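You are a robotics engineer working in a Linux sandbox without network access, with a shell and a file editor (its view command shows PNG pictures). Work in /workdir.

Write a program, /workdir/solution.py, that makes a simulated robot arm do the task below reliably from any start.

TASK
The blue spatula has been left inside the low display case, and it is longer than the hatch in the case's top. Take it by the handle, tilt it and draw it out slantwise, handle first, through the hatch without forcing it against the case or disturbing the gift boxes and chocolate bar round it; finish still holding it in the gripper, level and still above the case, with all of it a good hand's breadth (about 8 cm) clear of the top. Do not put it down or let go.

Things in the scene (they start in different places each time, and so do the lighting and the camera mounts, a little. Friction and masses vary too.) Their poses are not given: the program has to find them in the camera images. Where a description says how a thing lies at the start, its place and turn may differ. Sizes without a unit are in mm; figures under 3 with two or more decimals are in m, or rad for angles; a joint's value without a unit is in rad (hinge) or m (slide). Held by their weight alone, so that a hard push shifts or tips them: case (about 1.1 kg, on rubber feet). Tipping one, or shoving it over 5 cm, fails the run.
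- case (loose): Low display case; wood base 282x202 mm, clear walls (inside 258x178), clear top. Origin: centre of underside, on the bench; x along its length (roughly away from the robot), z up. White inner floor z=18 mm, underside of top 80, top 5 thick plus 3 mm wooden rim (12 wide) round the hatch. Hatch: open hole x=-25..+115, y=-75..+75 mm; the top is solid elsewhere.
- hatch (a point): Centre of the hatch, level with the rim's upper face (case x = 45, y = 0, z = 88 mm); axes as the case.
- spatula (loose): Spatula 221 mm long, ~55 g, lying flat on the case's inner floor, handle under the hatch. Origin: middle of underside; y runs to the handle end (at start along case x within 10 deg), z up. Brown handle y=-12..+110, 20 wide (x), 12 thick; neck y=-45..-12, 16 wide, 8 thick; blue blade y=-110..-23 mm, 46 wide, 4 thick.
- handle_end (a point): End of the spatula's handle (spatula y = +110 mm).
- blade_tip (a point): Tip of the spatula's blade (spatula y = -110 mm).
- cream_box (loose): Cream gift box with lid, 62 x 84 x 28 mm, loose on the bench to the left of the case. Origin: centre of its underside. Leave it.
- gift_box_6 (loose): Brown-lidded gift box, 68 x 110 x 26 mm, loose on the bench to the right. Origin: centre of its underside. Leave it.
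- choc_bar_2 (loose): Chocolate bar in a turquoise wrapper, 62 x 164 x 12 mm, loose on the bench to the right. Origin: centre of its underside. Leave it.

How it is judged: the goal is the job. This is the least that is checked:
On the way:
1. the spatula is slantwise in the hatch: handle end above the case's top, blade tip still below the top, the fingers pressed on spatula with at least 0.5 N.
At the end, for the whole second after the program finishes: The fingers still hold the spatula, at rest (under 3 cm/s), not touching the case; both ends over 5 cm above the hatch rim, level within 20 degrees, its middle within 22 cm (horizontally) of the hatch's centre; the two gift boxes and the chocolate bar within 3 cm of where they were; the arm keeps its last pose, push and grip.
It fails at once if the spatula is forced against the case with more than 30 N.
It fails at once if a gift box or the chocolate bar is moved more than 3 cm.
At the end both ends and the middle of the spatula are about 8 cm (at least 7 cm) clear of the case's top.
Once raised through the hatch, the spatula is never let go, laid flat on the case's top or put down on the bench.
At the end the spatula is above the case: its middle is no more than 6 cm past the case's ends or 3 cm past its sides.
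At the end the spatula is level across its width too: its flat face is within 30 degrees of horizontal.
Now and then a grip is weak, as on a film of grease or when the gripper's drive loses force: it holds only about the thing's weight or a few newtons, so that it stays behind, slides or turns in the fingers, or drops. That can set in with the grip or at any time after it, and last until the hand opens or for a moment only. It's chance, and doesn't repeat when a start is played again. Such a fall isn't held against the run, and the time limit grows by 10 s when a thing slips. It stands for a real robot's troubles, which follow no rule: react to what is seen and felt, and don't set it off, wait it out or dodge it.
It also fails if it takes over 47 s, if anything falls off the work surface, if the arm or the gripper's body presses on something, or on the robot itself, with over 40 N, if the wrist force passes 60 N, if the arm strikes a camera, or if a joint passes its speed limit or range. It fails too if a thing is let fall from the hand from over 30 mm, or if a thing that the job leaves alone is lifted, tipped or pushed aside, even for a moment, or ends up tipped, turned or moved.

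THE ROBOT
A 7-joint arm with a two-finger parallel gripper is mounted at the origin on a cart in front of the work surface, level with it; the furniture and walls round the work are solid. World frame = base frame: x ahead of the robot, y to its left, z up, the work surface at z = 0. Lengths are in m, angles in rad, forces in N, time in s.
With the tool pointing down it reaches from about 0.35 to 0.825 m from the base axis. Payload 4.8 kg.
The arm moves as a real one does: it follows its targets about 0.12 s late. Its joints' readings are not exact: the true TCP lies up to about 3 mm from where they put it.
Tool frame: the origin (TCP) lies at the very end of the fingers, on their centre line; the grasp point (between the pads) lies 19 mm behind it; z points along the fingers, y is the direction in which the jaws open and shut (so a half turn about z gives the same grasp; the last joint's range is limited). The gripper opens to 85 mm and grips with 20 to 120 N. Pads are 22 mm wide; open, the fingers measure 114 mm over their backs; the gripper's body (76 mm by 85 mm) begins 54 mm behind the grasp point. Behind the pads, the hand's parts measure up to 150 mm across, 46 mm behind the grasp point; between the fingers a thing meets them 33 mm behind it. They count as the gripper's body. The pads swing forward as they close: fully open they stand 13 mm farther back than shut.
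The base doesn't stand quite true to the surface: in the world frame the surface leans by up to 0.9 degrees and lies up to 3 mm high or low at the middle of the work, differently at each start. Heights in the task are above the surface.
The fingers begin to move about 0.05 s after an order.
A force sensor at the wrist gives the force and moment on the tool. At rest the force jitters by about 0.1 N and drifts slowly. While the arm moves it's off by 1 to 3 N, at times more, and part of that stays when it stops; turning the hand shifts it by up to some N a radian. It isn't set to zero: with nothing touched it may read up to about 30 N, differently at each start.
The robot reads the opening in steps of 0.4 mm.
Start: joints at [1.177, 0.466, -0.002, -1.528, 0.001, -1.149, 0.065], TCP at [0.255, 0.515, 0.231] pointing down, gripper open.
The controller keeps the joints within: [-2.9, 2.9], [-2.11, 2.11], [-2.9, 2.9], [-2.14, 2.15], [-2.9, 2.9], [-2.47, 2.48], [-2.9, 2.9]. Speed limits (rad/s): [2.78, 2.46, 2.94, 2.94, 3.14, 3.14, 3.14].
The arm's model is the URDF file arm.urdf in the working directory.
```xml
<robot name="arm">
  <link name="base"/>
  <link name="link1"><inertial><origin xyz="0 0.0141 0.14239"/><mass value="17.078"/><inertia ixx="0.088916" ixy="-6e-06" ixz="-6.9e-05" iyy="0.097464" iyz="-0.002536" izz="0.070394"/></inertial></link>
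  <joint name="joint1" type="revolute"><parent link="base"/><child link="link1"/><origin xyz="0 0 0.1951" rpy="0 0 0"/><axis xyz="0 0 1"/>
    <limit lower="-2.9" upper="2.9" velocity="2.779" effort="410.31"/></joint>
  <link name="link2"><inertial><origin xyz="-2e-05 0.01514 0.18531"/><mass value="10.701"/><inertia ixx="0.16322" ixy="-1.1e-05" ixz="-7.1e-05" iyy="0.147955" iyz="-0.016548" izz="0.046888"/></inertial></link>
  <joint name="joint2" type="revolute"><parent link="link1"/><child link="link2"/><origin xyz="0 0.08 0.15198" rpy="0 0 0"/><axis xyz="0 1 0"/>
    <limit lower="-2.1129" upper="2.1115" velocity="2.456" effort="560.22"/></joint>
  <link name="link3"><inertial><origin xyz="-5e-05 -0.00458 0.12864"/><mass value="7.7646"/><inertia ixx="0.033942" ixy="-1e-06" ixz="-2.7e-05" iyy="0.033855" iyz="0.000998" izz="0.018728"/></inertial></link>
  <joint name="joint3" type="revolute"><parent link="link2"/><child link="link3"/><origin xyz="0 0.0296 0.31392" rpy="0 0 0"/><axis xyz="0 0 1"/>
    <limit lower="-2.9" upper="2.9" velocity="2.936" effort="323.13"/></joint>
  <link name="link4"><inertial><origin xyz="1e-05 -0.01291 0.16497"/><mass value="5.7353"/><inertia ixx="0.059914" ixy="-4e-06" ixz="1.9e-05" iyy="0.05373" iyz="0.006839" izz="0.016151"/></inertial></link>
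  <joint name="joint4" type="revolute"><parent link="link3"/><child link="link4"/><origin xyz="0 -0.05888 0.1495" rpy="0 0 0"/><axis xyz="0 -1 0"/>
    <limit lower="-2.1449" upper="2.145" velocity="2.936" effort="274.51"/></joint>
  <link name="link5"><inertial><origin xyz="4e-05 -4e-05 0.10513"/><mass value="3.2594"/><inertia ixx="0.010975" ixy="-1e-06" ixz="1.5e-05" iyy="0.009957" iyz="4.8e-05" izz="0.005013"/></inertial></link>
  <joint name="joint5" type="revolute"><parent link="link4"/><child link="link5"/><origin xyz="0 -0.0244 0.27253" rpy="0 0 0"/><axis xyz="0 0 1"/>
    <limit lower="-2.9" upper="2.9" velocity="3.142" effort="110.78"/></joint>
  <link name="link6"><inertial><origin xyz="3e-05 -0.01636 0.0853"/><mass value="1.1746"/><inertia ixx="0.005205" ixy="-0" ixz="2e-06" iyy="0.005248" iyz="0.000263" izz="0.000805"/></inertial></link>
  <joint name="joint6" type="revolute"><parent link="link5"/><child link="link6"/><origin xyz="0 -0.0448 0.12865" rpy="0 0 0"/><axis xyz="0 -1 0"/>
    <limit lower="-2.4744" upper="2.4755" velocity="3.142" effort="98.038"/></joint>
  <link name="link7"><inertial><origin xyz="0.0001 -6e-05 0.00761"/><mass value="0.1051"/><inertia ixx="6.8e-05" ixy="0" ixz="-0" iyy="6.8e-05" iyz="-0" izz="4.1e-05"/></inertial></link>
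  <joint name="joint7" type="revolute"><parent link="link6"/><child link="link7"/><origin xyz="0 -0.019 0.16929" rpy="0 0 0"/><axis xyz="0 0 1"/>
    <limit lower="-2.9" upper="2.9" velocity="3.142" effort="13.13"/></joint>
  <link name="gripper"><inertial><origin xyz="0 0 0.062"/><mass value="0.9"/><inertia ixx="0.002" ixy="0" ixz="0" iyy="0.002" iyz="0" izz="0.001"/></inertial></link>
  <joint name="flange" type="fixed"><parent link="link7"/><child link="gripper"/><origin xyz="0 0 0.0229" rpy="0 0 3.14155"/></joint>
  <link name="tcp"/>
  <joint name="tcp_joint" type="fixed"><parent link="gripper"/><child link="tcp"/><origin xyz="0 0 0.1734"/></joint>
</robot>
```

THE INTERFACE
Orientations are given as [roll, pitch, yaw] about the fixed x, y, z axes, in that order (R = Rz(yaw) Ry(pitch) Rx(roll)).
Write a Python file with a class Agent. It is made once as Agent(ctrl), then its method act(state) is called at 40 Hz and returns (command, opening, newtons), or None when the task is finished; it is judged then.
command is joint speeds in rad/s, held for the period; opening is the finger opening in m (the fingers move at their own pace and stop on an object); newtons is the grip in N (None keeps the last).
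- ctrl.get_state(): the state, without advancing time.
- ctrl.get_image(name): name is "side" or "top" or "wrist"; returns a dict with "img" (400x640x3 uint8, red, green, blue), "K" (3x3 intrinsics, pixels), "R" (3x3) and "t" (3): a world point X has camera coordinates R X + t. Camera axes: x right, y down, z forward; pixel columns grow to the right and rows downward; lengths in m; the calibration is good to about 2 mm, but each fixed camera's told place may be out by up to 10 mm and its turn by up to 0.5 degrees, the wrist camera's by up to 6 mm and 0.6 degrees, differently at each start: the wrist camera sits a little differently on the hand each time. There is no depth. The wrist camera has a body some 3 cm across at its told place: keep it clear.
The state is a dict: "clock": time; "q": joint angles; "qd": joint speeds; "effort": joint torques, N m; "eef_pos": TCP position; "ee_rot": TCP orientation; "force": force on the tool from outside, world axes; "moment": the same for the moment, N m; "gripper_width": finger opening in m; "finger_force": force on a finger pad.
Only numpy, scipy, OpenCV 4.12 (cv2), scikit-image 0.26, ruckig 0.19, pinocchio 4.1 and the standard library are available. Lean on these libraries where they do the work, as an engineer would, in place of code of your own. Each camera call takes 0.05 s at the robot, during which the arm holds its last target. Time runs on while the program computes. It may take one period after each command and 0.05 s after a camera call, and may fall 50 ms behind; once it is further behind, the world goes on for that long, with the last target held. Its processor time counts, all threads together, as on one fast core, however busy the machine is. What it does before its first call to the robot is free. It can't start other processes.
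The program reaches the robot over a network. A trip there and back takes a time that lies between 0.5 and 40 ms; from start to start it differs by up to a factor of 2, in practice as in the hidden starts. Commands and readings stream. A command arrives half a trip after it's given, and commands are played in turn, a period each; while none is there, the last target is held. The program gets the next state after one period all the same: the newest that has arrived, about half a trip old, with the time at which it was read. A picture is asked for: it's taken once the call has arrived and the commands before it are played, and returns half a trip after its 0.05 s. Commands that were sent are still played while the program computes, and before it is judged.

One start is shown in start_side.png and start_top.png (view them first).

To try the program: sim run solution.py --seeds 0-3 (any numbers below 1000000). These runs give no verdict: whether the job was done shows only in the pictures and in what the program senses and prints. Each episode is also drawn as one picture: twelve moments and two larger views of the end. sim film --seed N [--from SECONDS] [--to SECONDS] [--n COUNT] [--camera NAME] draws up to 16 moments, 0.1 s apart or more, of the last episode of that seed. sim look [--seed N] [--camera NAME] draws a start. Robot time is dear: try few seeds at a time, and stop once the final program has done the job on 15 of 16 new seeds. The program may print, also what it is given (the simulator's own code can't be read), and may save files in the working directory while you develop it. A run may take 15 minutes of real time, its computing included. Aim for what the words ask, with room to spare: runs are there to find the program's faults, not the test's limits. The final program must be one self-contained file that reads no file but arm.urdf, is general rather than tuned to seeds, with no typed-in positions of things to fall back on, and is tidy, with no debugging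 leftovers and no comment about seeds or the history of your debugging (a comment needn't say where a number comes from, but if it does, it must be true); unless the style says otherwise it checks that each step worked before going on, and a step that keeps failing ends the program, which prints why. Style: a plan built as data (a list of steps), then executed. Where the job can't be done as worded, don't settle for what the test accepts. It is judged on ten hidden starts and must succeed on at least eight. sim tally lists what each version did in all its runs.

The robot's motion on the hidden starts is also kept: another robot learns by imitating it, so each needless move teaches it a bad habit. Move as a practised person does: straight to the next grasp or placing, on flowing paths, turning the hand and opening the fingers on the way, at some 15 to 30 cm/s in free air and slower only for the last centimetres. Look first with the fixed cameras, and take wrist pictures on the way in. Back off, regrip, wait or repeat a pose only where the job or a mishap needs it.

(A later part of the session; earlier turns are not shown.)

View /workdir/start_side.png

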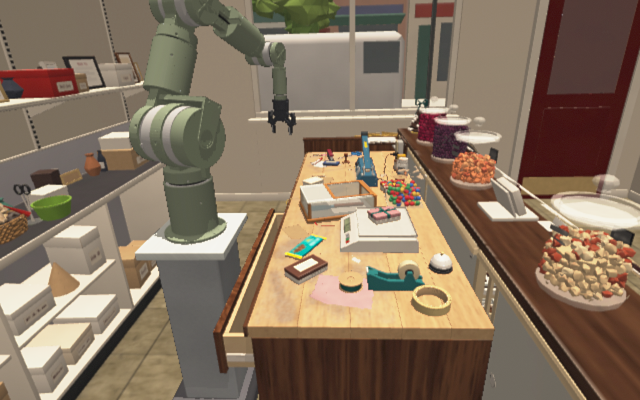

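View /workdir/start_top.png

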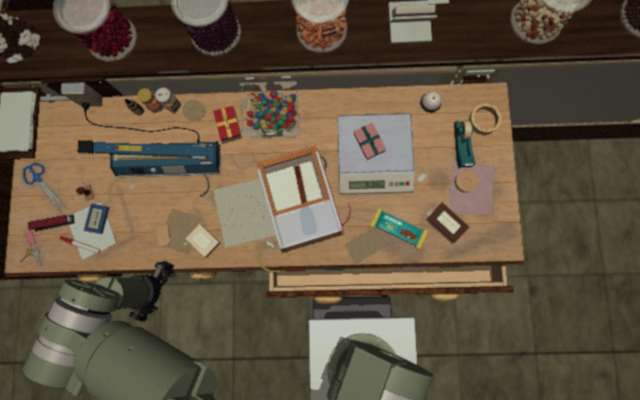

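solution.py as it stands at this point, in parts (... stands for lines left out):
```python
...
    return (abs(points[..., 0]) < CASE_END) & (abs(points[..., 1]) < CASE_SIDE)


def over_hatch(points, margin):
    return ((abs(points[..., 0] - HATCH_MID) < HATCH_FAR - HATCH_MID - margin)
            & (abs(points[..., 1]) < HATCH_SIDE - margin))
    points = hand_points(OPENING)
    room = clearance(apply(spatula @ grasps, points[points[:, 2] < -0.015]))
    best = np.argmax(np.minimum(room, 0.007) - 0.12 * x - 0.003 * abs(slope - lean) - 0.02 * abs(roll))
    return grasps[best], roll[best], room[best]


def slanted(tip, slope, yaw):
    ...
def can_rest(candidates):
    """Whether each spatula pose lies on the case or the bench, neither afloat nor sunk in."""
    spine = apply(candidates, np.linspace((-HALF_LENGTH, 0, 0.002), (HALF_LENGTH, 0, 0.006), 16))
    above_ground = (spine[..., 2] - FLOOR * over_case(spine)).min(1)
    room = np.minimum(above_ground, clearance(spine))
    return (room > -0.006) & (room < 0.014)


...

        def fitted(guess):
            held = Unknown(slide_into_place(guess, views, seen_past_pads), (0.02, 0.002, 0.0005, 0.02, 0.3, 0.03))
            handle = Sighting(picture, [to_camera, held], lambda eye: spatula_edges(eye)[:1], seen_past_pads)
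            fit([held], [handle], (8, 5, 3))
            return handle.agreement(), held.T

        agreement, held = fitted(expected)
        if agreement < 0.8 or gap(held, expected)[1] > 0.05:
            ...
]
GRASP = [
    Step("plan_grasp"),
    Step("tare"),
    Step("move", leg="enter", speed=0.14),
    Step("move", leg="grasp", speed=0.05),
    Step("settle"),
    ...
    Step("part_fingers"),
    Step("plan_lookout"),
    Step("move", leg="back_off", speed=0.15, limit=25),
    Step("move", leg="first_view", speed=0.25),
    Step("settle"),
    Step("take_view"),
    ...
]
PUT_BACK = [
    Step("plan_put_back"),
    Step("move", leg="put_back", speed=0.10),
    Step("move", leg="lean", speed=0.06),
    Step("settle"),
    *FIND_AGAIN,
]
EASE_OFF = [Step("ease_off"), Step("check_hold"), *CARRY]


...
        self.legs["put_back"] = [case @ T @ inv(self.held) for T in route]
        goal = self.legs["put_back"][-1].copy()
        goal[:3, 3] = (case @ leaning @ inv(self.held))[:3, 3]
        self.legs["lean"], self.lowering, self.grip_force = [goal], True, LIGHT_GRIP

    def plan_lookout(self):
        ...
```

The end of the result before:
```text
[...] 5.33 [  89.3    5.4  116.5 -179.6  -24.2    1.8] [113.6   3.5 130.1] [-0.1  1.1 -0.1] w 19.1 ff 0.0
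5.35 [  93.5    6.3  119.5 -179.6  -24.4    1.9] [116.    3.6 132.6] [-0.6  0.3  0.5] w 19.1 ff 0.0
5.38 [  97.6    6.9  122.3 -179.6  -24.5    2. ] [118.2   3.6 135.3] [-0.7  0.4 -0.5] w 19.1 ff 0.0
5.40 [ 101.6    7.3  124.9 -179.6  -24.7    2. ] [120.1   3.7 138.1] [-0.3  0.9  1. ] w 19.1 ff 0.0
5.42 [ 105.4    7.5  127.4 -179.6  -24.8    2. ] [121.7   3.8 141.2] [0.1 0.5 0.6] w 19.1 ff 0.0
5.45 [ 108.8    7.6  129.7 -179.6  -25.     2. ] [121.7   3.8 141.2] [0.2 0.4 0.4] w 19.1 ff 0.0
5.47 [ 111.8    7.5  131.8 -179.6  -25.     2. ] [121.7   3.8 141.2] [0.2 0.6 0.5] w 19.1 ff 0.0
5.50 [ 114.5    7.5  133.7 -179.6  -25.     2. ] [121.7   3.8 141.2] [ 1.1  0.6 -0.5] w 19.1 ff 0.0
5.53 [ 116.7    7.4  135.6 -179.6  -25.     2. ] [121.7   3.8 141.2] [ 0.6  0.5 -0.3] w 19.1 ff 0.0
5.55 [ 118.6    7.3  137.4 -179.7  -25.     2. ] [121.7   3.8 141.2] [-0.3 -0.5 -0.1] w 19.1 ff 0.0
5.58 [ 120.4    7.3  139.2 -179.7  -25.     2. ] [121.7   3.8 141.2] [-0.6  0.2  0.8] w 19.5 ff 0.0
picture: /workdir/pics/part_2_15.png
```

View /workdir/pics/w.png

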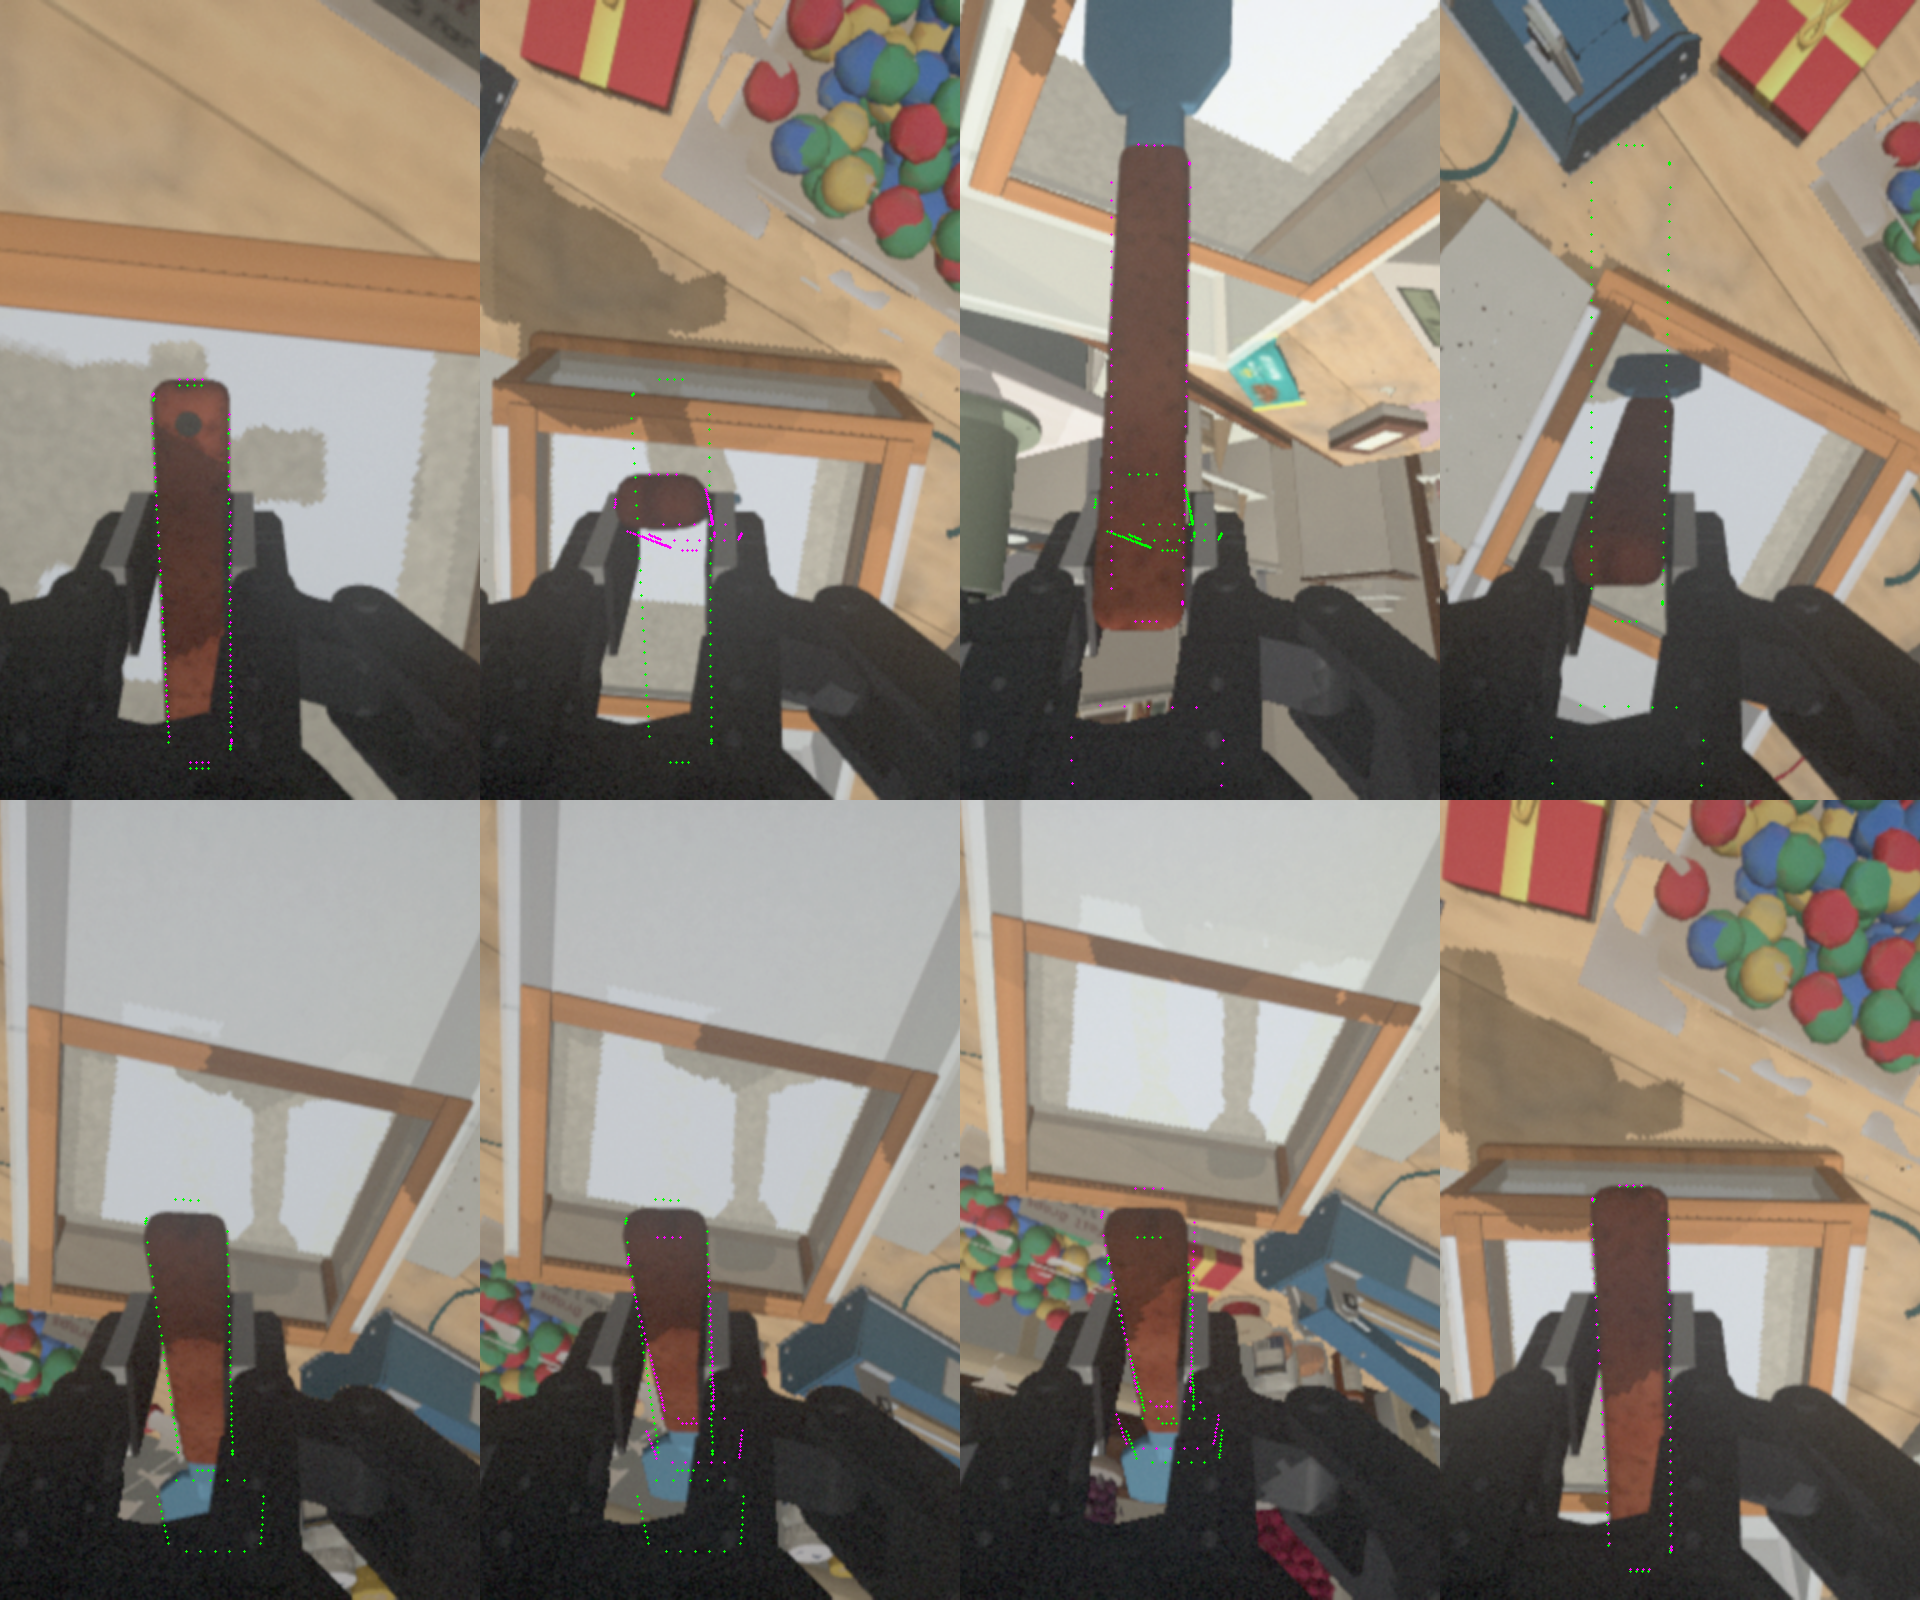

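```bash
cd /workdir; python3 - <<'E'
s=open('solution.py').read()
def rep(a,b):
    global s
    assert s.count(a)==1,(s.count(a),a)
    s=s.replace(a,b)
rep('''    return grasps[best], roll[best], room[best]
''','''    # Where nothing is under the handle, take it deeper between the pads.
    deeper = pose((0, 0, -0.005 - z[best])) @ grasps[best]
    reached = apply(spatula @ deeper, points)
    if min(clearance(reached), height_above_ground(reached)) > 0.005:
        return deeper, roll[best], room[best]
    return grasps[best], roll[best], room[best]
''')
rep('''def over_hatch(''','''def height_above_ground(points):
    """The least height of a set of points (or each of a stack) above the case's floor or the bench."""
    return (points[..., 2] - FLOOR * over_case(points)).min(-1)


def over_hatch(''')
rep('''    above_ground = (spine[..., 2] - FLOOR * over_case(spine)).min(1)
    room = np.minimum(above_ground, clearance(spine))
''','''    room = np.minimum(height_above_ground(spine), clearance(spine))
''')
rep('''            handle = Sighting(picture, [to_camera, held], lambda eye: spatula_edges(eye)[:1], seen_past_pads)
            fit([held], [handle], (8, 5, 3))
            return handle.agreement(), held.T
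''','''            outline = Sighting(picture, [to_camera, held], spatula_edges, seen_past_pads)
            fit([held], [outline], (8, 5, 3))
            return outline.agreement(), held.T
''')
rep('leg="put_back", speed=0.10','leg="put_back", speed=0.06')
rep("self.legs[\"lean\"], self.lowering, self.grip_force = [goal], True, LIGHT_GRIP","self.legs[\"lean\"], self.lowering = [goal], True")
rep('''    Step("move", leg="first_view"''','''    Step("tare"),
    Step("move", leg="first_view"''')
rep('''[Step("ease_off"), Step("check_hold")''','''[Step("ease_off"), Step("tare"), Step("check_hold")''')
open('solution.py','w').write(s)
E
python3 - <<'E'
import pickle,glob,numpy as np
for f in sorted(glob.glob('/workdir/data/run*.pkl')):
    P,L,C=pickle.load(open(f,'rb'))
    g=next((i for i,l in enumerate(L) if l[2] is not None),None)
    if g is None or L[-1][0]['clock']>7.2: continue
    p=np.array([l[3] for l in L]);print(f[-13:],'approach %.1f'%p[:g-12].max(),'grip %.1f'%p[g-12:g+30].max(),'carry %.1f'%(p[g+30:].max() if len(p)>g+30 else 0))
E
cat solution.py
```

```text
112049612.pkl approach 2.8 grip 23.6 carry 0.0
171986108.pkl approach 2.8 grip 12.0 carry 0.8
435040409.pkl approach 1.9 grip 10.5 carry 1.1
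435041615.pkl approach 2.4 grip 12.4 carry 1.0
435041660.pkl approach 3.5 grip 11.5 carry 1.4
449603710.pkl approach 3.1 grip 9.1 carry 2.9
450094610.pkl approach 3.1 grip 10.0 carry 3.3
450164645.pkl approach 3.7 grip 9.1 carry 2.8
450233364.pkl approach 3.5 grip 10.2 carry 2.5
589321215.pkl approach 3.7 grip 10.8 carry 2.2
589323755.pkl approach 3.1 grip 12.5 carry 3.1
589342475.pkl approach 3.0 grip 15.7 carry 2.9
859388129.pkl approach 3.6 grip 8.5 carry 2.7
"""Draw the spatula slantwise out of the display case and hold it level above it.

The top camera finds the case. Wrist pictures taken on the way in give the poses of the case
and the spatula, and of the wrist camera itself from where it sees the fingertips. The job is a
list of steps (see "the plan"); a step that goes wrong raises a Mishap naming the steps to follow.
"""
from collections import deque
from dataclasses import dataclass
from functools import cached_property, partial
from itertools import combinations, product

import cv2
import numpy as np
import pinocchio as pin
from numpy.linalg import inv, norm
from scipy.spatial.transform import Rotation

cv2.setNumThreads(1)

# ------------------------------------------------------------------ geometry
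# Poses are 4x4 matrices. The case's frame is the task's. The spatula's frame has its origin in
# the middle of the underside, x towards the handle's end and z up.
FLOOR, LID, RIM_FOOT, RIM = 0.018, 0.080, 0.085, 0.088
HATCH_NEAR, HATCH_FAR, HATCH_SIDE, RIM_WIDTH = -0.025, 0.115, 0.075, 0.012
HATCH_MID = (HATCH_NEAR + HATCH_FAR) / 2
CASE_END, CASE_SIDE, INNER_END, INNER_SIDE = 0.141, 0.101, 0.129, 0.089
CASE_BOXES = np.array([                                      # lowest and highest corners
    [(-CASE_END, -CASE_SIDE, LID), (HATCH_NEAR, CASE_SIDE, RIM)],
    [(HATCH_FAR, -CASE_SIDE, LID), (CASE_END, CASE_SIDE, RIM)],
    [(-CASE_END, HATCH_SIDE, LID), (CASE_END, CASE_SIDE, RIM)],
    [(-CASE_END, -CASE_SIDE, LID), (CASE_END, -HATCH_SIDE, RIM)],
    [(-CASE_END, -CASE_SIDE, 0), (-INNER_END, CASE_SIDE, LID)],
    [(INNER_END, -CASE_SIDE, 0), (CASE_END, CASE_SIDE, LID)],
    [(-CASE_END, INNER_SIDE, 0), (CASE_END, CASE_SIDE, LID)],
    [(-CASE_END, -CASE_SIDE, 0), (CASE_END, -INNER_SIDE, LID)]])
HALF_LENGTH = 0.110
ENDS = np.array([(-HALF_LENGTH, 0, 0), (HALF_LENGTH, 0, 0)])  # blade tip, handle end
HANDLE = np.array([(-0.0113, -0.0094, 0), (0.1096, 0.0094, 0.012)])   # as they look in pictures
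BLADE = np.array([(-HALF_LENGTH, -0.0217, 0), (-0.042, 0.0217, 0.004)])
PAD_HALF = 0.011

# ------------------------------------------------------------------ settings
PERIOD = 1 / 40
TIME_LIMIT = 46.0
OPENING = 0.038                      # half open, so that the knuckles fit through the hatch
LIGHT_GRIP, FIRM_GRIP = 20.0, 70.0   # light, as the shutting pads press the handle on the floor
NO_GRIP, WEAK_GRIP = 0.05, 11.0      # forces on a pad
EMPTY_WIDTH = 0.008
CONTACT_FORCE = 9.0
BALANCE = 0.018                      # the place on the handle to take, close to the balance point
TIP_GAP = 0.002                      # fingertips above the spatula's underside
END_HEIGHT = RIM + 0.093
# The way out from under the top: the blade tip's x and z in the case, and the tilt in degrees.
SLANT = [(-0.113, 0.032, 14), (-0.100, 0.032, 18), (-0.062, 0.040, 24), (-0.010, 0.068, 25)]
SHARP, BLURRED = 1.5, 3.0            # pixels by which an edge may miss, at rest and on the move
EXPOSURE_LAG = 0.005                 # a picture shows the scene about this long before its told pose
TRIES = 4


def pose(xyz=(0, 0, 0), rpy=(0, 0, 0)):
    return pin.SE3(pin.rpy.rpyToMatrix(*map(float, rpy)), np.array(xyz, float)).homogeneous


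def poses(rows):
    """A stack of poses from rows of x, y, z, roll, pitch, yaw."""
    T = np.tile(np.eye(4), (len(rows), 1, 1))
    T[:, :3, :3] = Rotation.from_euler("xyz", rows[:, 3:]).as_matrix()
    T[:, :3, 3] = rows[:, :3]
    return T


def apply(T, points):
    """Points moved by one pose, or by each of a stack of poses."""
    return np.asarray(points) @ np.swapaxes(T[..., :3, :3], -1, -2) + T[..., None, :3, 3]


def grid(*axes):
    return np.stack(np.meshgrid(*axes, indexing="ij"), -1).reshape(-1, len(axes))


def heading(T):
    return np.arctan2(T[1, 0], T[0, 0])


def tilt(T):
    """How far the x axis points above the horizontal."""
    return np.arcsin(np.clip(T[2, 0], -1, 1))


def gap(A, B):
    """The distance and the angle between two poses."""
    return norm(A[:3, 3] - B[:3, 3]), norm(pin.log3(A[:3, :3].T @ B[:3, :3]))


def fingertip_z(opening):
    """Tool z of the fingertips: they swing on links and stand 13 mm back when fully open."""
    return np.sqrt(0.0575 ** 2 - (opening / 2 - 0.0057) ** 2) - 0.0572


def finger_parts(opening):
    """The fingers and their links as convex prisms, each a pair of outlines in the tool frame."""
    y, z = opening / 2, fingertip_z(opening)
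    finger = [(y, z), (y + 0.008, z), (y + 0.015, z - 0.018), (y + 0.015, z - 0.040), (y, z - 0.040)]
    knuckle = [(y + 0.010, z - 0.038), (y + 0.032, z - 0.047), (max(y + 0.033, 0.066), -0.092),
               (0.066, -0.110), (0.030, -0.110)]
    link = [(y + 0.001, z - 0.045), (y + 0.014, z - 0.045), (0.022, -0.100), (0.006, -0.100)]
    palm = [(0, -0.087), (0.030, -0.087), (0.043, -0.110), (0, -0.110)]
    return [np.array([[(x, side * b, c) for b, c in shape] for x in (-half, half)])
            for half, shape in ((PAD_HALF, finger), (0.014, knuckle), (0.019, link), (0.023, palm))
            for side in (1, -1)]


def hand_points(opening):
    """Points on the fingers, the gripper's body and the wrist camera, in the tool frame."""
    fingers = [np.linspace(shape, np.roll(shape, 1, axis=0), 6, endpoint=False).reshape(-1, 3)
               for part in finger_parts(opening) for shape in part]
    body = grid((-0.038, 0.038), (-0.043, 0, 0.043), (-0.078, -0.100, -0.125))
    camera = grid((0.065, 0.099), (-0.009, 0.025), (-0.126, -0.160))
    return np.vstack([*fingers, body, camera])


def clearance(points):
    """The least distance from a set of points (or each of a stack) to the case's walls and top."""
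    p = points[..., None, :]
    outside = np.maximum(CASE_BOXES[:, 0] - p, p - CASE_BOXES[:, 1])
    return (norm(np.maximum(outside, 0), axis=-1) + np.minimum(outside.max(-1), 0)).min((-1, -2))


def over_case(points):
    return (abs(points[..., 0]) < CASE_END) & (abs(points[..., 1]) < CASE_SIDE)


def height_above_ground(points):
    """The least height of a set of points (or each of a stack) above the case's floor or the bench."""
    return (points[..., 2] - FLOOR * over_case(points)).min(-1)


def over_hatch(points, margin):
    return ((abs(points[..., 0] - HATCH_MID) < HATCH_FAR - HATCH_MID - margin)
            & (abs(points[..., 1]) < HATCH_SIDE - margin))


# ------------------------------------------------------------------ grasp and route
def choose_grasp(spatula):
    """The tool's pose on the handle: near the balance point, upright, and clear of the case.

    Returns that pose, its sideways roll (which the shutting pads square up), and the clearance.
    """
    slope = tilt(spatula)
    leans = np.unique(np.clip(slope * np.array([0, 0.5, 1]), -0.7, 0.7)) if abs(slope) > 0.1 else [0]
    rolls = np.sign(spatula[1, 3] * spatula[0, 0]) * np.radians([0, 2, 4, 6])
    x, lean, roll = grid(BALANCE + np.array([0, 0.006, 0.012, 0.02, 0.03, 0.045, 0.06]), leans, rolls).T
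    z = TIP_GAP + PAD_HALF * abs(np.sin(lean)) + OPENING / 2 * abs(np.sin(roll))
    grasps = poses(np.c_[x, 0 * x, z, np.pi + roll, lean, 0 * x])
    points = hand_points(OPENING)
    room = clearance(apply(spatula @ grasps, points[points[:, 2] < -0.015]))
    best = np.argmax(np.minimum(room, 0.007) - 0.12 * x - 0.003 * abs(slope - lean) - 0.02 * abs(roll))
    # Where nothing is under the handle, take it deeper between the pads.
    deeper = pose((0, 0, -0.005 - z[best])) @ grasps[best]
    reached = apply(spatula @ deeper, points)
    if min(clearance(reached), height_above_ground(reached)) > 0.005:
        return deeper, roll[best], room[best]
    return grasps[best], roll[best], room[best]


def slanted(tip, slope, yaw):
    """The spatula's pose with its blade tip at a point and its handle raised by an angle."""
    return pose(tip, (0, -slope, yaw)) @ pose((HALF_LENGTH, 0, 0))


def way_out(spatula):
    """Poses in the case's frame that take the spatula from where it is to above the top, by leg."""
    tip, end = apply(spatula, ENDS)
    slope, yaw = tilt(spatula), heading(spatula)
    legs = {"lift": [], "tilt": [], "draw": [], "rise": []}
    under_top = over_case(tip) and tip[2] < LID and tip[0] < SLANT[-1][0] and abs(yaw) < 1.0
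    lift = np.zeros(3)
    if min(tip[2], end[2]) < FLOOR + 0.008 or not under_top:
        lift[2] = 0.011
    if over_case(end) and end[2] < LID:
        lift[0] = np.clip(HATCH_FAR - 0.012 - end[0], -0.015, 0)
    if lift.any():
        spatula = pose(lift) @ spatula
        legs["lift"].append(spatula)
    if under_top:
        for x, z, degrees in SLANT:
            if x > tip[0] + 0.010 or np.radians(degrees) > slope + 0.1:
                y = tip[1] + (x - tip[0]) * np.tan(yaw)
                y = np.clip(y, -0.040, 0.040)
                spatula = slanted((x, y, z), max(np.radians(degrees), slope), yaw)
                legs["tilt" if degrees < 20 else "draw"].append(spatula)
    else:
        low = apply(spatula, ENDS)[int(slope < 0)]
        if over_case(low) and low[2] < LID:
            slide = np.arange(0, 0.1, 0.005)[:, None] * spatula[:3, 0] * np.sign(slope)
            spatula = pose(slide[np.argmax(over_hatch(low + slide, 0.012))]) @ spatula
            legs["draw"].append(spatula)
    short = RIM + 0.012 - apply(spatula, ENDS)[:, 2].min()
    if short > 0:
        legs["rise"].append(pose((0, 0, short)) @ spatula)
    return legs


def way_back(spatula, slope):
    """Poses that take the spatula down through the hatch at a slope, and how it will then lean."""
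    tip = apply(spatula, ENDS)[0]
    x, z, _ = SLANT[-1]
    landing = (max(x - (z - FLOOR) / np.tan(slope), SLANT[-2][0]), 0, FLOOR + 0.006)
    tips = [(x, 0, height) for height in (RIM + 0.025, z) if tip[2] > height - 0.02] + [landing]
    leaning = np.arctan2(RIM + 0.008 - landing[2], HATCH_FAR - landing[0])
    return [slanted(place, slope, 0) for place in tips], slanted(landing, leaning, 0)


# ------------------------------------------------------------------ colours (ratios ignore shadows)
def warmth(rgb):
    return (rgb[..., 0] - rgb[..., 2]) / (rgb[..., 0] + rgb[..., 2] + 10)


def blueness(rgb):
    return -warmth(rgb)


def redness(rgb):
    return (1.2 * rgb[..., 0] - 2 * rgb[..., 1] + 0.8 * rgb[..., 2]) / (rgb[..., 0] + rgb[..., 1] + 10)


def darkness(rgb):
    return -0.3 * np.log(rgb.mean(-1) + 10)


# ------------------------------------------------------------------ outlines
@dataclass
class Edges:
    """Points on an outline, its direction and the way out there, and the colour inside it."""
    points: np.ndarray
    along: np.ndarray
    outward: np.ndarray
    colour: object


def box_outline(box, eye, axes, spacing, rounding=0.0):
    """Rows of point, direction and way out along a box's silhouette, for edges along some axes."""
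    low, high = box[0] + rounding, box[1] - rounding
    unit, rows = np.eye(3), [np.zeros((0, 3, 3))]
    for axis in axes:
        a, b = (k for k in range(3) if k != axis)
        for i, j in product((0, 1), repeat=2):
            corner = np.zeros(3)
            corner[a], corner[b] = (low, high)[i][a], (low, high)[j][b]
            face_a, face_b = (2 * i - 1) * unit[a], (2 * j - 1) * unit[b]
            sight_a, sight_b = (eye - corner) @ face_a, (eye - corner) @ face_b
            if (sight_a > 0) != (sight_b > 0):
                outward = (abs(sight_b) * face_a + abs(sight_a) * face_b) / np.hypot(sight_a, sight_b)
                count = max(4, int((high[axis] - low[axis]) / spacing))
                places = np.linspace(low[axis], high[axis], count + 2)[1:-1, None]
                points = corner + places * unit[axis] + rounding * outward
                rows.append(np.stack(np.broadcast_arrays(points, unit[axis], outward), axis=1))
    return np.vstack(rows)


def rim_edges(eye):
    near, far, side, width = HATCH_NEAR, HATCH_FAR, HATCH_SIDE, RIM_WIDTH
    bars = [(0, (near, side), (far, side + width)), (0, (near, -side - width), (far, -side)),
            (1, (near - width, -side), (near, side)), (1, (far, -side), (far + width, side))]
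    rows = np.vstack([box_outline(np.array([(*low, RIM_FOOT), (*high, RIM)]), eye, [axis], 0.008)
                      for axis, low, high in bars])
    against_pale = rows[:, 0, 0] < far + width / 2          # beyond the far bar is more wood
    return [Edges(*rows[against_pale].swapaxes(0, 1), warmth)]


def spatula_edges(eye):
    return [Edges(*box_outline(HANDLE, eye, (0, 1, 2), 0.004, 0.0048).swapaxes(0, 1), redness),
            Edges(*box_outline(BLADE, eye, (0, 1), 0.008, 0.001).swapaxes(0, 1), blueness)]


def pad_edges(opening, eye):
    """The outline of the two pads' rounded tips from the wrist camera's side, in the tool frame."""
    y, z = opening / 2, fingertip_z(opening)
    lines = [((0.009, y + 0.0007, z), (0.009, y + 0.0017, z), (1, 0, 0)),
             ((0.007, y, z), (-0.007, y, z), (0, -1, 0)),
             ((-PAD_HALF, y, z - 0.005), (-PAD_HALF, y, z - 0.016), (0, -1, 0))]
    rows = np.array([(point, np.subtract(stop, start) / norm(np.subtract(stop, start)), outward)
                     for start, stop, outward in lines for point in np.linspace(start, stop, 6)])
    return [Edges(*np.vstack([rows, rows * (1, -1, 1)]).swapaxes(0, 1), darkness)]


def box_patches(box, counts):
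    """Rows of centre and area vector of small patches covering a box."""
    rows = []
    for a, b in combinations(range(3), 2):
        axis, size = 3 - a - b, (box[1] - box[0]) / counts
        for side in (0, 1):
            places = [box[0, k] + size[k] * (np.arange(counts[k]) + 0.5) for k in range(3)]
            places[axis] = [box[side, axis]]
            area = (2 * side - 1) * size[a] * size[b] * np.eye(3)[axis]
            rows += [(point, area) for point in grid(*places)]
    return np.array(rows)


COARSE = [box_patches(HANDLE, (10, 2, 1)), box_patches(BLADE, (3, 3, 1))]
FINE = [box_patches(HANDLE, (60, 2, 1))]


# ------------------------------------------------------------------ pictures
def sample(image, pixels, outside=0):
    """An image's values at a two-dimensional array of pixels."""
    return np.float32(cv2.remap(image, np.float32(pixels), None, cv2.INTER_LINEAR, borderValue=outside))


class Picture:
    def __init__(self, shot):
        self.rgb = cv2.GaussianBlur(shot["img"], (3, 3), 0.6)
        self.K = shot["K"]
        self.view = pin.SE3(shot["R"], shot["t"]).homogeneous
< truncated lines 328-766 >
class Mishap(Exception):
    """A step went wrong. The remedy is the list of steps to go on with; without one, give up."""

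    def __init__(self, why, remedy=None):
        super().__init__(why)
        self.remedy = remedy


CARRY = [
    Step("plan_way_out"),
    Step("move", leg="lift", speed=0.06, limit=18),       # the grip still presses on the floor
    Step("move", leg="tilt", speed=0.10, limit=18),
    Step("check_hold", after="tilt"),
    Step("move", leg="draw", speed=0.15),
    Step("move", leg="rise", speed=0.18),
    Step("move", leg="level", speed=0.18),
    Step("settle"),
    Step("check_hold"),
    Step("check_end"),
]
GRASP = [
    Step("plan_grasp"),
    Step("tare"),
    Step("move", leg="enter", speed=0.14),
    Step("move", leg="grasp", speed=0.05),
    Step("settle"),
    Step("grip"),
    *CARRY,
]
CLOSE_IN = [
    Step("plan_grasp"),
    Step("move", leg="above", speed=0.22),
    Step("move", leg="near", speed=0.16),
    Step("look_closer"),
    *GRASP,
]
JOB = [
    Step("survey"),
    Step("part_fingers", wait=False),
    Step("move", leg="approach", speed=0.28),
    Step("look_at_case"),
    Step("move", leg="arrive", speed=0.28),
    Step("find_on_floor"),
    *CLOSE_IN,
]

# Remedies.
FIND_AGAIN = [
    Step("part_fingers"),
    Step("plan_lookout"),
    Step("move", leg="back_off", speed=0.15, limit=25),
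    Step("tare"),
    Step("move", leg="first_view", speed=0.25),
    Step("settle"),
    Step("take_view"),
    Step("move", leg="second_view", speed=0.25),
    Step("settle"),
    Step("take_view"),
    Step("look_anywhere"),
    *CLOSE_IN,
]
RETAKE = [
    Step("part_fingers"),
    Step("settle"),
    Step("look_below"),
    *GRASP,
]
SET_DOWN = [
    Step("plan_set_down"),
    Step("move", leg="set_down", speed=0.06),
    Step("settle"),
    *RETAKE,
]
PUT_BACK = [
    Step("plan_put_back"),
    Step("move", leg="put_back", speed=0.06),
    Step("move", leg="lean", speed=0.06),
    Step("settle"),
    *FIND_AGAIN,
]
EASE_OFF = [Step("ease_off"), Step("tare"), Step("check_hold"), *CARRY]


class Agent:
    """Runs the plan. An action that takes time is a generator that yields once a period."""

    def __init__(self, ctrl):
        self.ctrl, self.arm, self.scene = ctrl, Arm(), Scene()
        self.state = None
        self.recent = deque(maxlen=6)     # the last few states
        self.opening, self.grip_force = 0.085, LIGHT_GRIP
        self.force_zero = None
        self.legs = {}                    # leg's name -> tool poses in the world
        self.views = []
        self.grasp = None                 # the tool in the spatula's frame, as planned
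        self.held = None                  # the spatula in the tool frame, while it is held
        self.held_as_planned = None       # the same, when the way out was planned
        self.raised = False               # whether the held spatula has come up through the hatch
        self.slips = 0                    # how often it has slipped since
        self.lowering = False             # whether it is being put back for a fresh grip
        self.running = self.execute(JOB)
        for _ in range(2):                # claim working memory now, rather than while moving
            np.ones(30_000_000, np.uint8)

    def act(self, state):
        self.state = state
        self.recent.append(state)
        if next(self.running, "finished") == "finished":
            return None
        return self.arm.command(), self.opening, self.grip_force

    def execute(self, plan):
        self.arm.stop_at(self.state["q"])
        steps, mishaps = deque(plan), []
        while steps:
            step = steps.popleft()
            try:
                yield from getattr(self, step.action)(**step.arguments) or ()
            except Mishap as mishap:
                mishaps.append(str(mishap))
                self.arm.stop_at(self.state["q"] if self.pressure() > CONTACT_FORCE else self.arm.target)
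                give_up = mishap.remedy is None or mishaps.count(str(mishap)) > TRIES
                print(f"{self.state['clock']:.1f} s, {step.action}: {mishap}{'; giving up' * give_up}")
                yield
                if give_up:
                    return
                steps = deque(mishap.remedy)
        print(f"{self.state['clock']:.1f} s: done, the spatula is held level above the case")

    # ---- feeling
    def tool(self):
        return pose(self.state["eef_pos"], self.state["ee_rot"])

    def held_in_case(self):
        return inv(self.scene.case.T) @ self.tool() @ self.held

    def tare(self):
        self.force_zero = np.mean([state["force"] for state in self.recent], axis=0)

    def pressure(self):
        return 0.0 if self.force_zero is None else norm(self.state["force"] - self.force_zero)

    def watch(self, limit=CONTACT_FORCE):
        """The checks made in every period of a motion."""
        if self.state["clock"] > TIME_LIMIT:
            raise Mishap("out of time")
        if self.held is None:
            if self.pressure() > limit:
                raise Mishap("the hand touched something", FIND_AGAIN)
            return
        self.raised |= apply(self.held_in_case(), ENDS)[:, 2].max() > RIM_FOOT
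        squeeze = max(state["finger_force"] for state in self.recent)
        if self.state["gripper_width"] < EMPTY_WIDTH or squeeze < NO_GRIP:
            raise Mishap("the spatula slid out of the fingers", FIND_AGAIN if self.raised else RETAKE)
        if self.pressure() > limit:
            if self.lowering:
                raise Mishap("the spatula is down sooner than expected", FIND_AGAIN if self.raised else RETAKE)
            raise Mishap("the spatula touched the case", EASE_OFF)
        if squeeze < WEAK_GRIP and self.state["finger_force"] > NO_GRIP and not self.lowering:
            if not self.raised:
                raise Mishap("the grip has gone weak", SET_DOWN)
            self.grip_force = FIRM_GRIP

    # ---- looking
    def wrist_picture(self):
        """A wrist picture, placed where the moving camera was while exposing it, and the opening."""
        shot = self.ctrl.get_image("wrist")
        travel = self.arm.velocity(self.state["q"], self.state["qd"]) * EXPOSURE_LAG
        return {**shot, "t": shot["t"] + shot["R"] @ travel}, self.state["gripper_width"]

    def survey(self):
        if not self.scene.survey(self.ctrl.get_image("top")):
            raise Mishap("the case is not in the top camera's picture", JOB)
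        if not self.scene.calibrate(*self.wrist_picture(), self.tool()):
            raise Mishap("the fingertips are not in the wrist camera's picture", JOB)
        goal = self.scene.case.T @ pose((BALANCE, 0, RIM), (np.pi, 0, 0))
        back = (self.tool() - goal)[:2, 3]
        for name, distance, height in (("approach", 0.040, 0.090), ("arrive", 0.018, 0.068)):
            self.legs[name] = [pose((*(distance * back / norm(back)), height)) @ goal]
        self.tare()

    def look_at_case(self):
        if not self.scene.refind_case(*self.wrist_picture()):
            raise Mishap("the hatch is not seen in the wrist picture", FIND_AGAIN)

    def find_on_floor(self):
        if not self.scene.locate_on_floor():
            raise Mishap("the spatula is not seen on the case's floor", FIND_AGAIN)

    def look_closer(self):
        if not self.scene.refine(*self.wrist_picture()):
            raise Mishap("the closer picture does not agree with the earlier ones", FIND_AGAIN)

    def look_below(self):
        if not self.scene.locate_below(*self.wrist_picture()):
            raise Mishap("the spatula is not lying below the hand", FIND_AGAIN)

    def take_view(self):
        self.views = [*self.views[-1:], self.ctrl.get_image("wrist")]

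    def look_anywhere(self):
        if not self.scene.locate_anywhere(self.views, self.state["gripper_width"]):
            raise Mishap("the spatula is not seen in or beside the case", FIND_AGAIN)

    def check_hold(self, after=None):
        """See that the spatula still sits in the fingers as planned (after a leg, if it was moved)."""
        if after and not self.legs[after]:
            return
        held = self.scene.in_hand(self.ctrl.get_image("wrist"), self.held)
        if held is None:
            raise Mishap("the handle is not seen in the fingers", self.remedy_for_slip())
        self.held = held
        distance, angle = gap(held, self.held_as_planned)
        if distance > 0.008 or angle > np.radians(4):
            raise Mishap("the spatula slipped in the fingers", self.remedy_for_slip())

    def remedy_for_slip(self):
        """While the spatula is inside, take it afresh. Once it is up, squeeze and go on with it as
        it sits; only if it keeps slipping, put it back in the hatch for a fresh grip."""
        if not self.raised:
            return SET_DOWN
        self.slips += 1
        self.grip_force = FIRM_GRIP
        return CARRY if self.slips <= 2 else PUT_BACK

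    def check_end(self):
        spatula = self.held_in_case()
        lowest = apply(spatula, ENDS)[:, 2].min()
        if lowest < RIM + 0.08 or spatula[2, 2] < np.cos(np.radians(8)) or not over_case(spatula[:3, 3]):
            raise Mishap("the spatula is not level and clear above the case", CARRY)

    # ---- planning the legs
    def plan_grasp(self):
        case, spatula = self.scene.case.T, self.scene.spatula.T
        grasp, roll, room = choose_grasp(spatula)
        goal = case @ spatula @ grasp
        self.grasp = grasp @ pose(rpy=(-roll, 0, 0))
        if room < 0.001 or not self.arm.reaches(goal):
            raise Mishap("the hand cannot get at the handle", FIND_AGAIN)
        back = max(0.05, (RIM + 0.030 - goal[2, 3]) / -goal[2, 2])
        _, aside, ahead = (inv(goal) @ self.arm.lead)[:3, 3]
        astride = abs(aside) < 0.005 and ahead > -0.014
        self.legs.update(above=[goal @ pose((0, 0, -back))], near=[goal @ pose((0, 0, -0.045))],
                         enter=[] if astride else [goal @ pose((0, 0, -0.014))], grasp=[goal])

    def plan_way_out(self):
        case, spatula = self.scene.case.T, inv(self.scene.case.T) @ self.arm.lead @ self.held
        legs = way_out(spatula)
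        # The end pose is over the hatch, unless the spatula sits so askew in the fingers that the
        # arm cannot hold it level there.
        y = np.clip(spatula[1, 3], -0.03, 0.03)
        ends = (pose((x, y, END_HEIGHT + 0.02 * self.slips), (0, 0, heading(spatula) + turn))
                for turn in (0, 0.5, -0.5, 1, -1, 1.5, -1.5) for x in (HATCH_MID + 0.015, 0, -0.05))
        end = next((end for end in ends if self.arm.reaches(case @ end @ inv(self.held))), None)
        if end is None:
            raise Mishap("the arm cannot hold the spatula level above the case")
        legs["level"] = [end]
        self.held_as_planned = self.held
        self.legs.update({name: [case @ T @ inv(self.held) for T in leg] for name, leg in legs.items()})

    def plan_set_down(self):
        """Back to just above where the spatula was taken, with the hand turned to keep it flat."""
        goal = pose((0, 0, 0.007)) @ self.scene.case.T @ self.scene.spatula.T @ inv(self.held)
        goal[:2, 3] = self.legs["grasp"][0][:2, 3]
        self.legs["set_down"], self.lowering = [goal], True

    def plan_put_back(self):
        """Down through the hatch, then on until the spatula, pivoting on its tip, leans on the rim."""
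        case = self.scene.case.T
        hanging = pose(rpy=(np.pi, 0, 0)) @ self.held
        slope = np.clip(np.arctan2(hanging[2, 0], hanging[0, 0]), np.radians(25), np.radians(60))
        route, leaning = way_back(self.held_in_case(), slope)
        self.legs["put_back"] = [case @ T @ inv(self.held) for T in route]
        goal = self.legs["put_back"][-1].copy()
        goal[:3, 3] = (case @ leaning @ inv(self.held))[:3, 3]
        self.legs["lean"], self.lowering = [goal], True

    def plan_lookout(self):
        tool, case = self.arm.lead, self.scene.case.T
        back = (RIM + 0.04 - tool[2, 3]) / max(-tool[2, 2], 0.5)
        self.legs["back_off"] = [tool @ pose((0, 0, -back))] if back > 0 else []
        for name, y in (("first_view", 0.045), ("second_view", -0.045)):
            self.legs[name] = [case @ pose((HATCH_MID, y, RIM + 0.14), (np.pi, -0.1, 0))]

    # ---- moving
    def move(self, leg, speed, limit=CONTACT_FORCE):
        for goal in self.legs[leg]:
            arrived = False
            while not arrived:
                self.watch(limit)
                arrived = self.arm.advance(goal, speed)
                if gap(self.arm.tool(self.arm.lead_q), self.arm.lead)[0] > 0.005:
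                    raise Mishap("the path is out of the arm's reach")
                yield

    def settle(self):
        for _ in range(round(2.0 / PERIOD)):
            self.watch()
            distance, angle = gap(self.tool(), self.arm.lead)
            commanded = abs(self.arm.target - self.arm.lead_q).max() < 1e-4
            if commanded and distance < 0.005 and angle < 0.02 and abs(self.state["qd"]).max() < 0.04:
                return
            yield
        raise Mishap("the arm did not get to its goal", FIND_AGAIN if self.held is None else CARRY)

    def ease_off(self):
        """Give way to a contact."""
        push = self.state["force"] - self.force_zero
        goal = pose(0.007 * push / norm(push)) @ self.arm.lead
        for _ in range(round(0.8 / PERIOD)):
            self.arm.advance(goal, 0.05)
            yield

    def part_fingers(self, wait=True):
        self.opening, self.grip_force = OPENING, LIGHT_GRIP
        self.held, self.lowering = None, False
        if wait:
            for _ in range(round(1.5 / PERIOD)):
                yield
                if abs(self.state["gripper_width"] - OPENING) < 0.001:
                    return
            raise Mishap("the fingers do not open", FIND_AGAIN)

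    def grip(self):
        self.tare()
        self.opening = 0.0
        # Joint friction stops the arm a little above its target. Take the target up as well, or the
        # arm would press the handle on the floor.
        self.arm.stop_at(self.arm.solve(pose((0, 0, 0.0015)) @ self.tool(), self.state["q"], 3))
        for _ in range(round(0.8 / PERIOD)):
            yield
            widths = [state["gripper_width"] for state in self.recent][-2:]
            if widths[-1] < EMPTY_WIDTH:
                raise Mishap("the fingers shut on nothing", FIND_AGAIN)
            if np.ptp(widths) < 0.0005 and self.state["finger_force"] > WEAK_GRIP:
                break
        else:
            raise Mishap("the grip is weak", [Step("part_fingers"), Step("grip"), *CARRY])
        if widths[-1] > 0.026:
            raise Mishap("the fingers shut on something wider than the handle", FIND_AGAIN)
        # The pads centre the handle between them; along it, it stays where it lay.
        short = (inv(self.tool()) @ self.legs["grasp"][0])[:3, 3]
        self.held, self.raised, self.slips = pose(short * (1, 0, 1)) @ inv(self.grasp), False, 0
```

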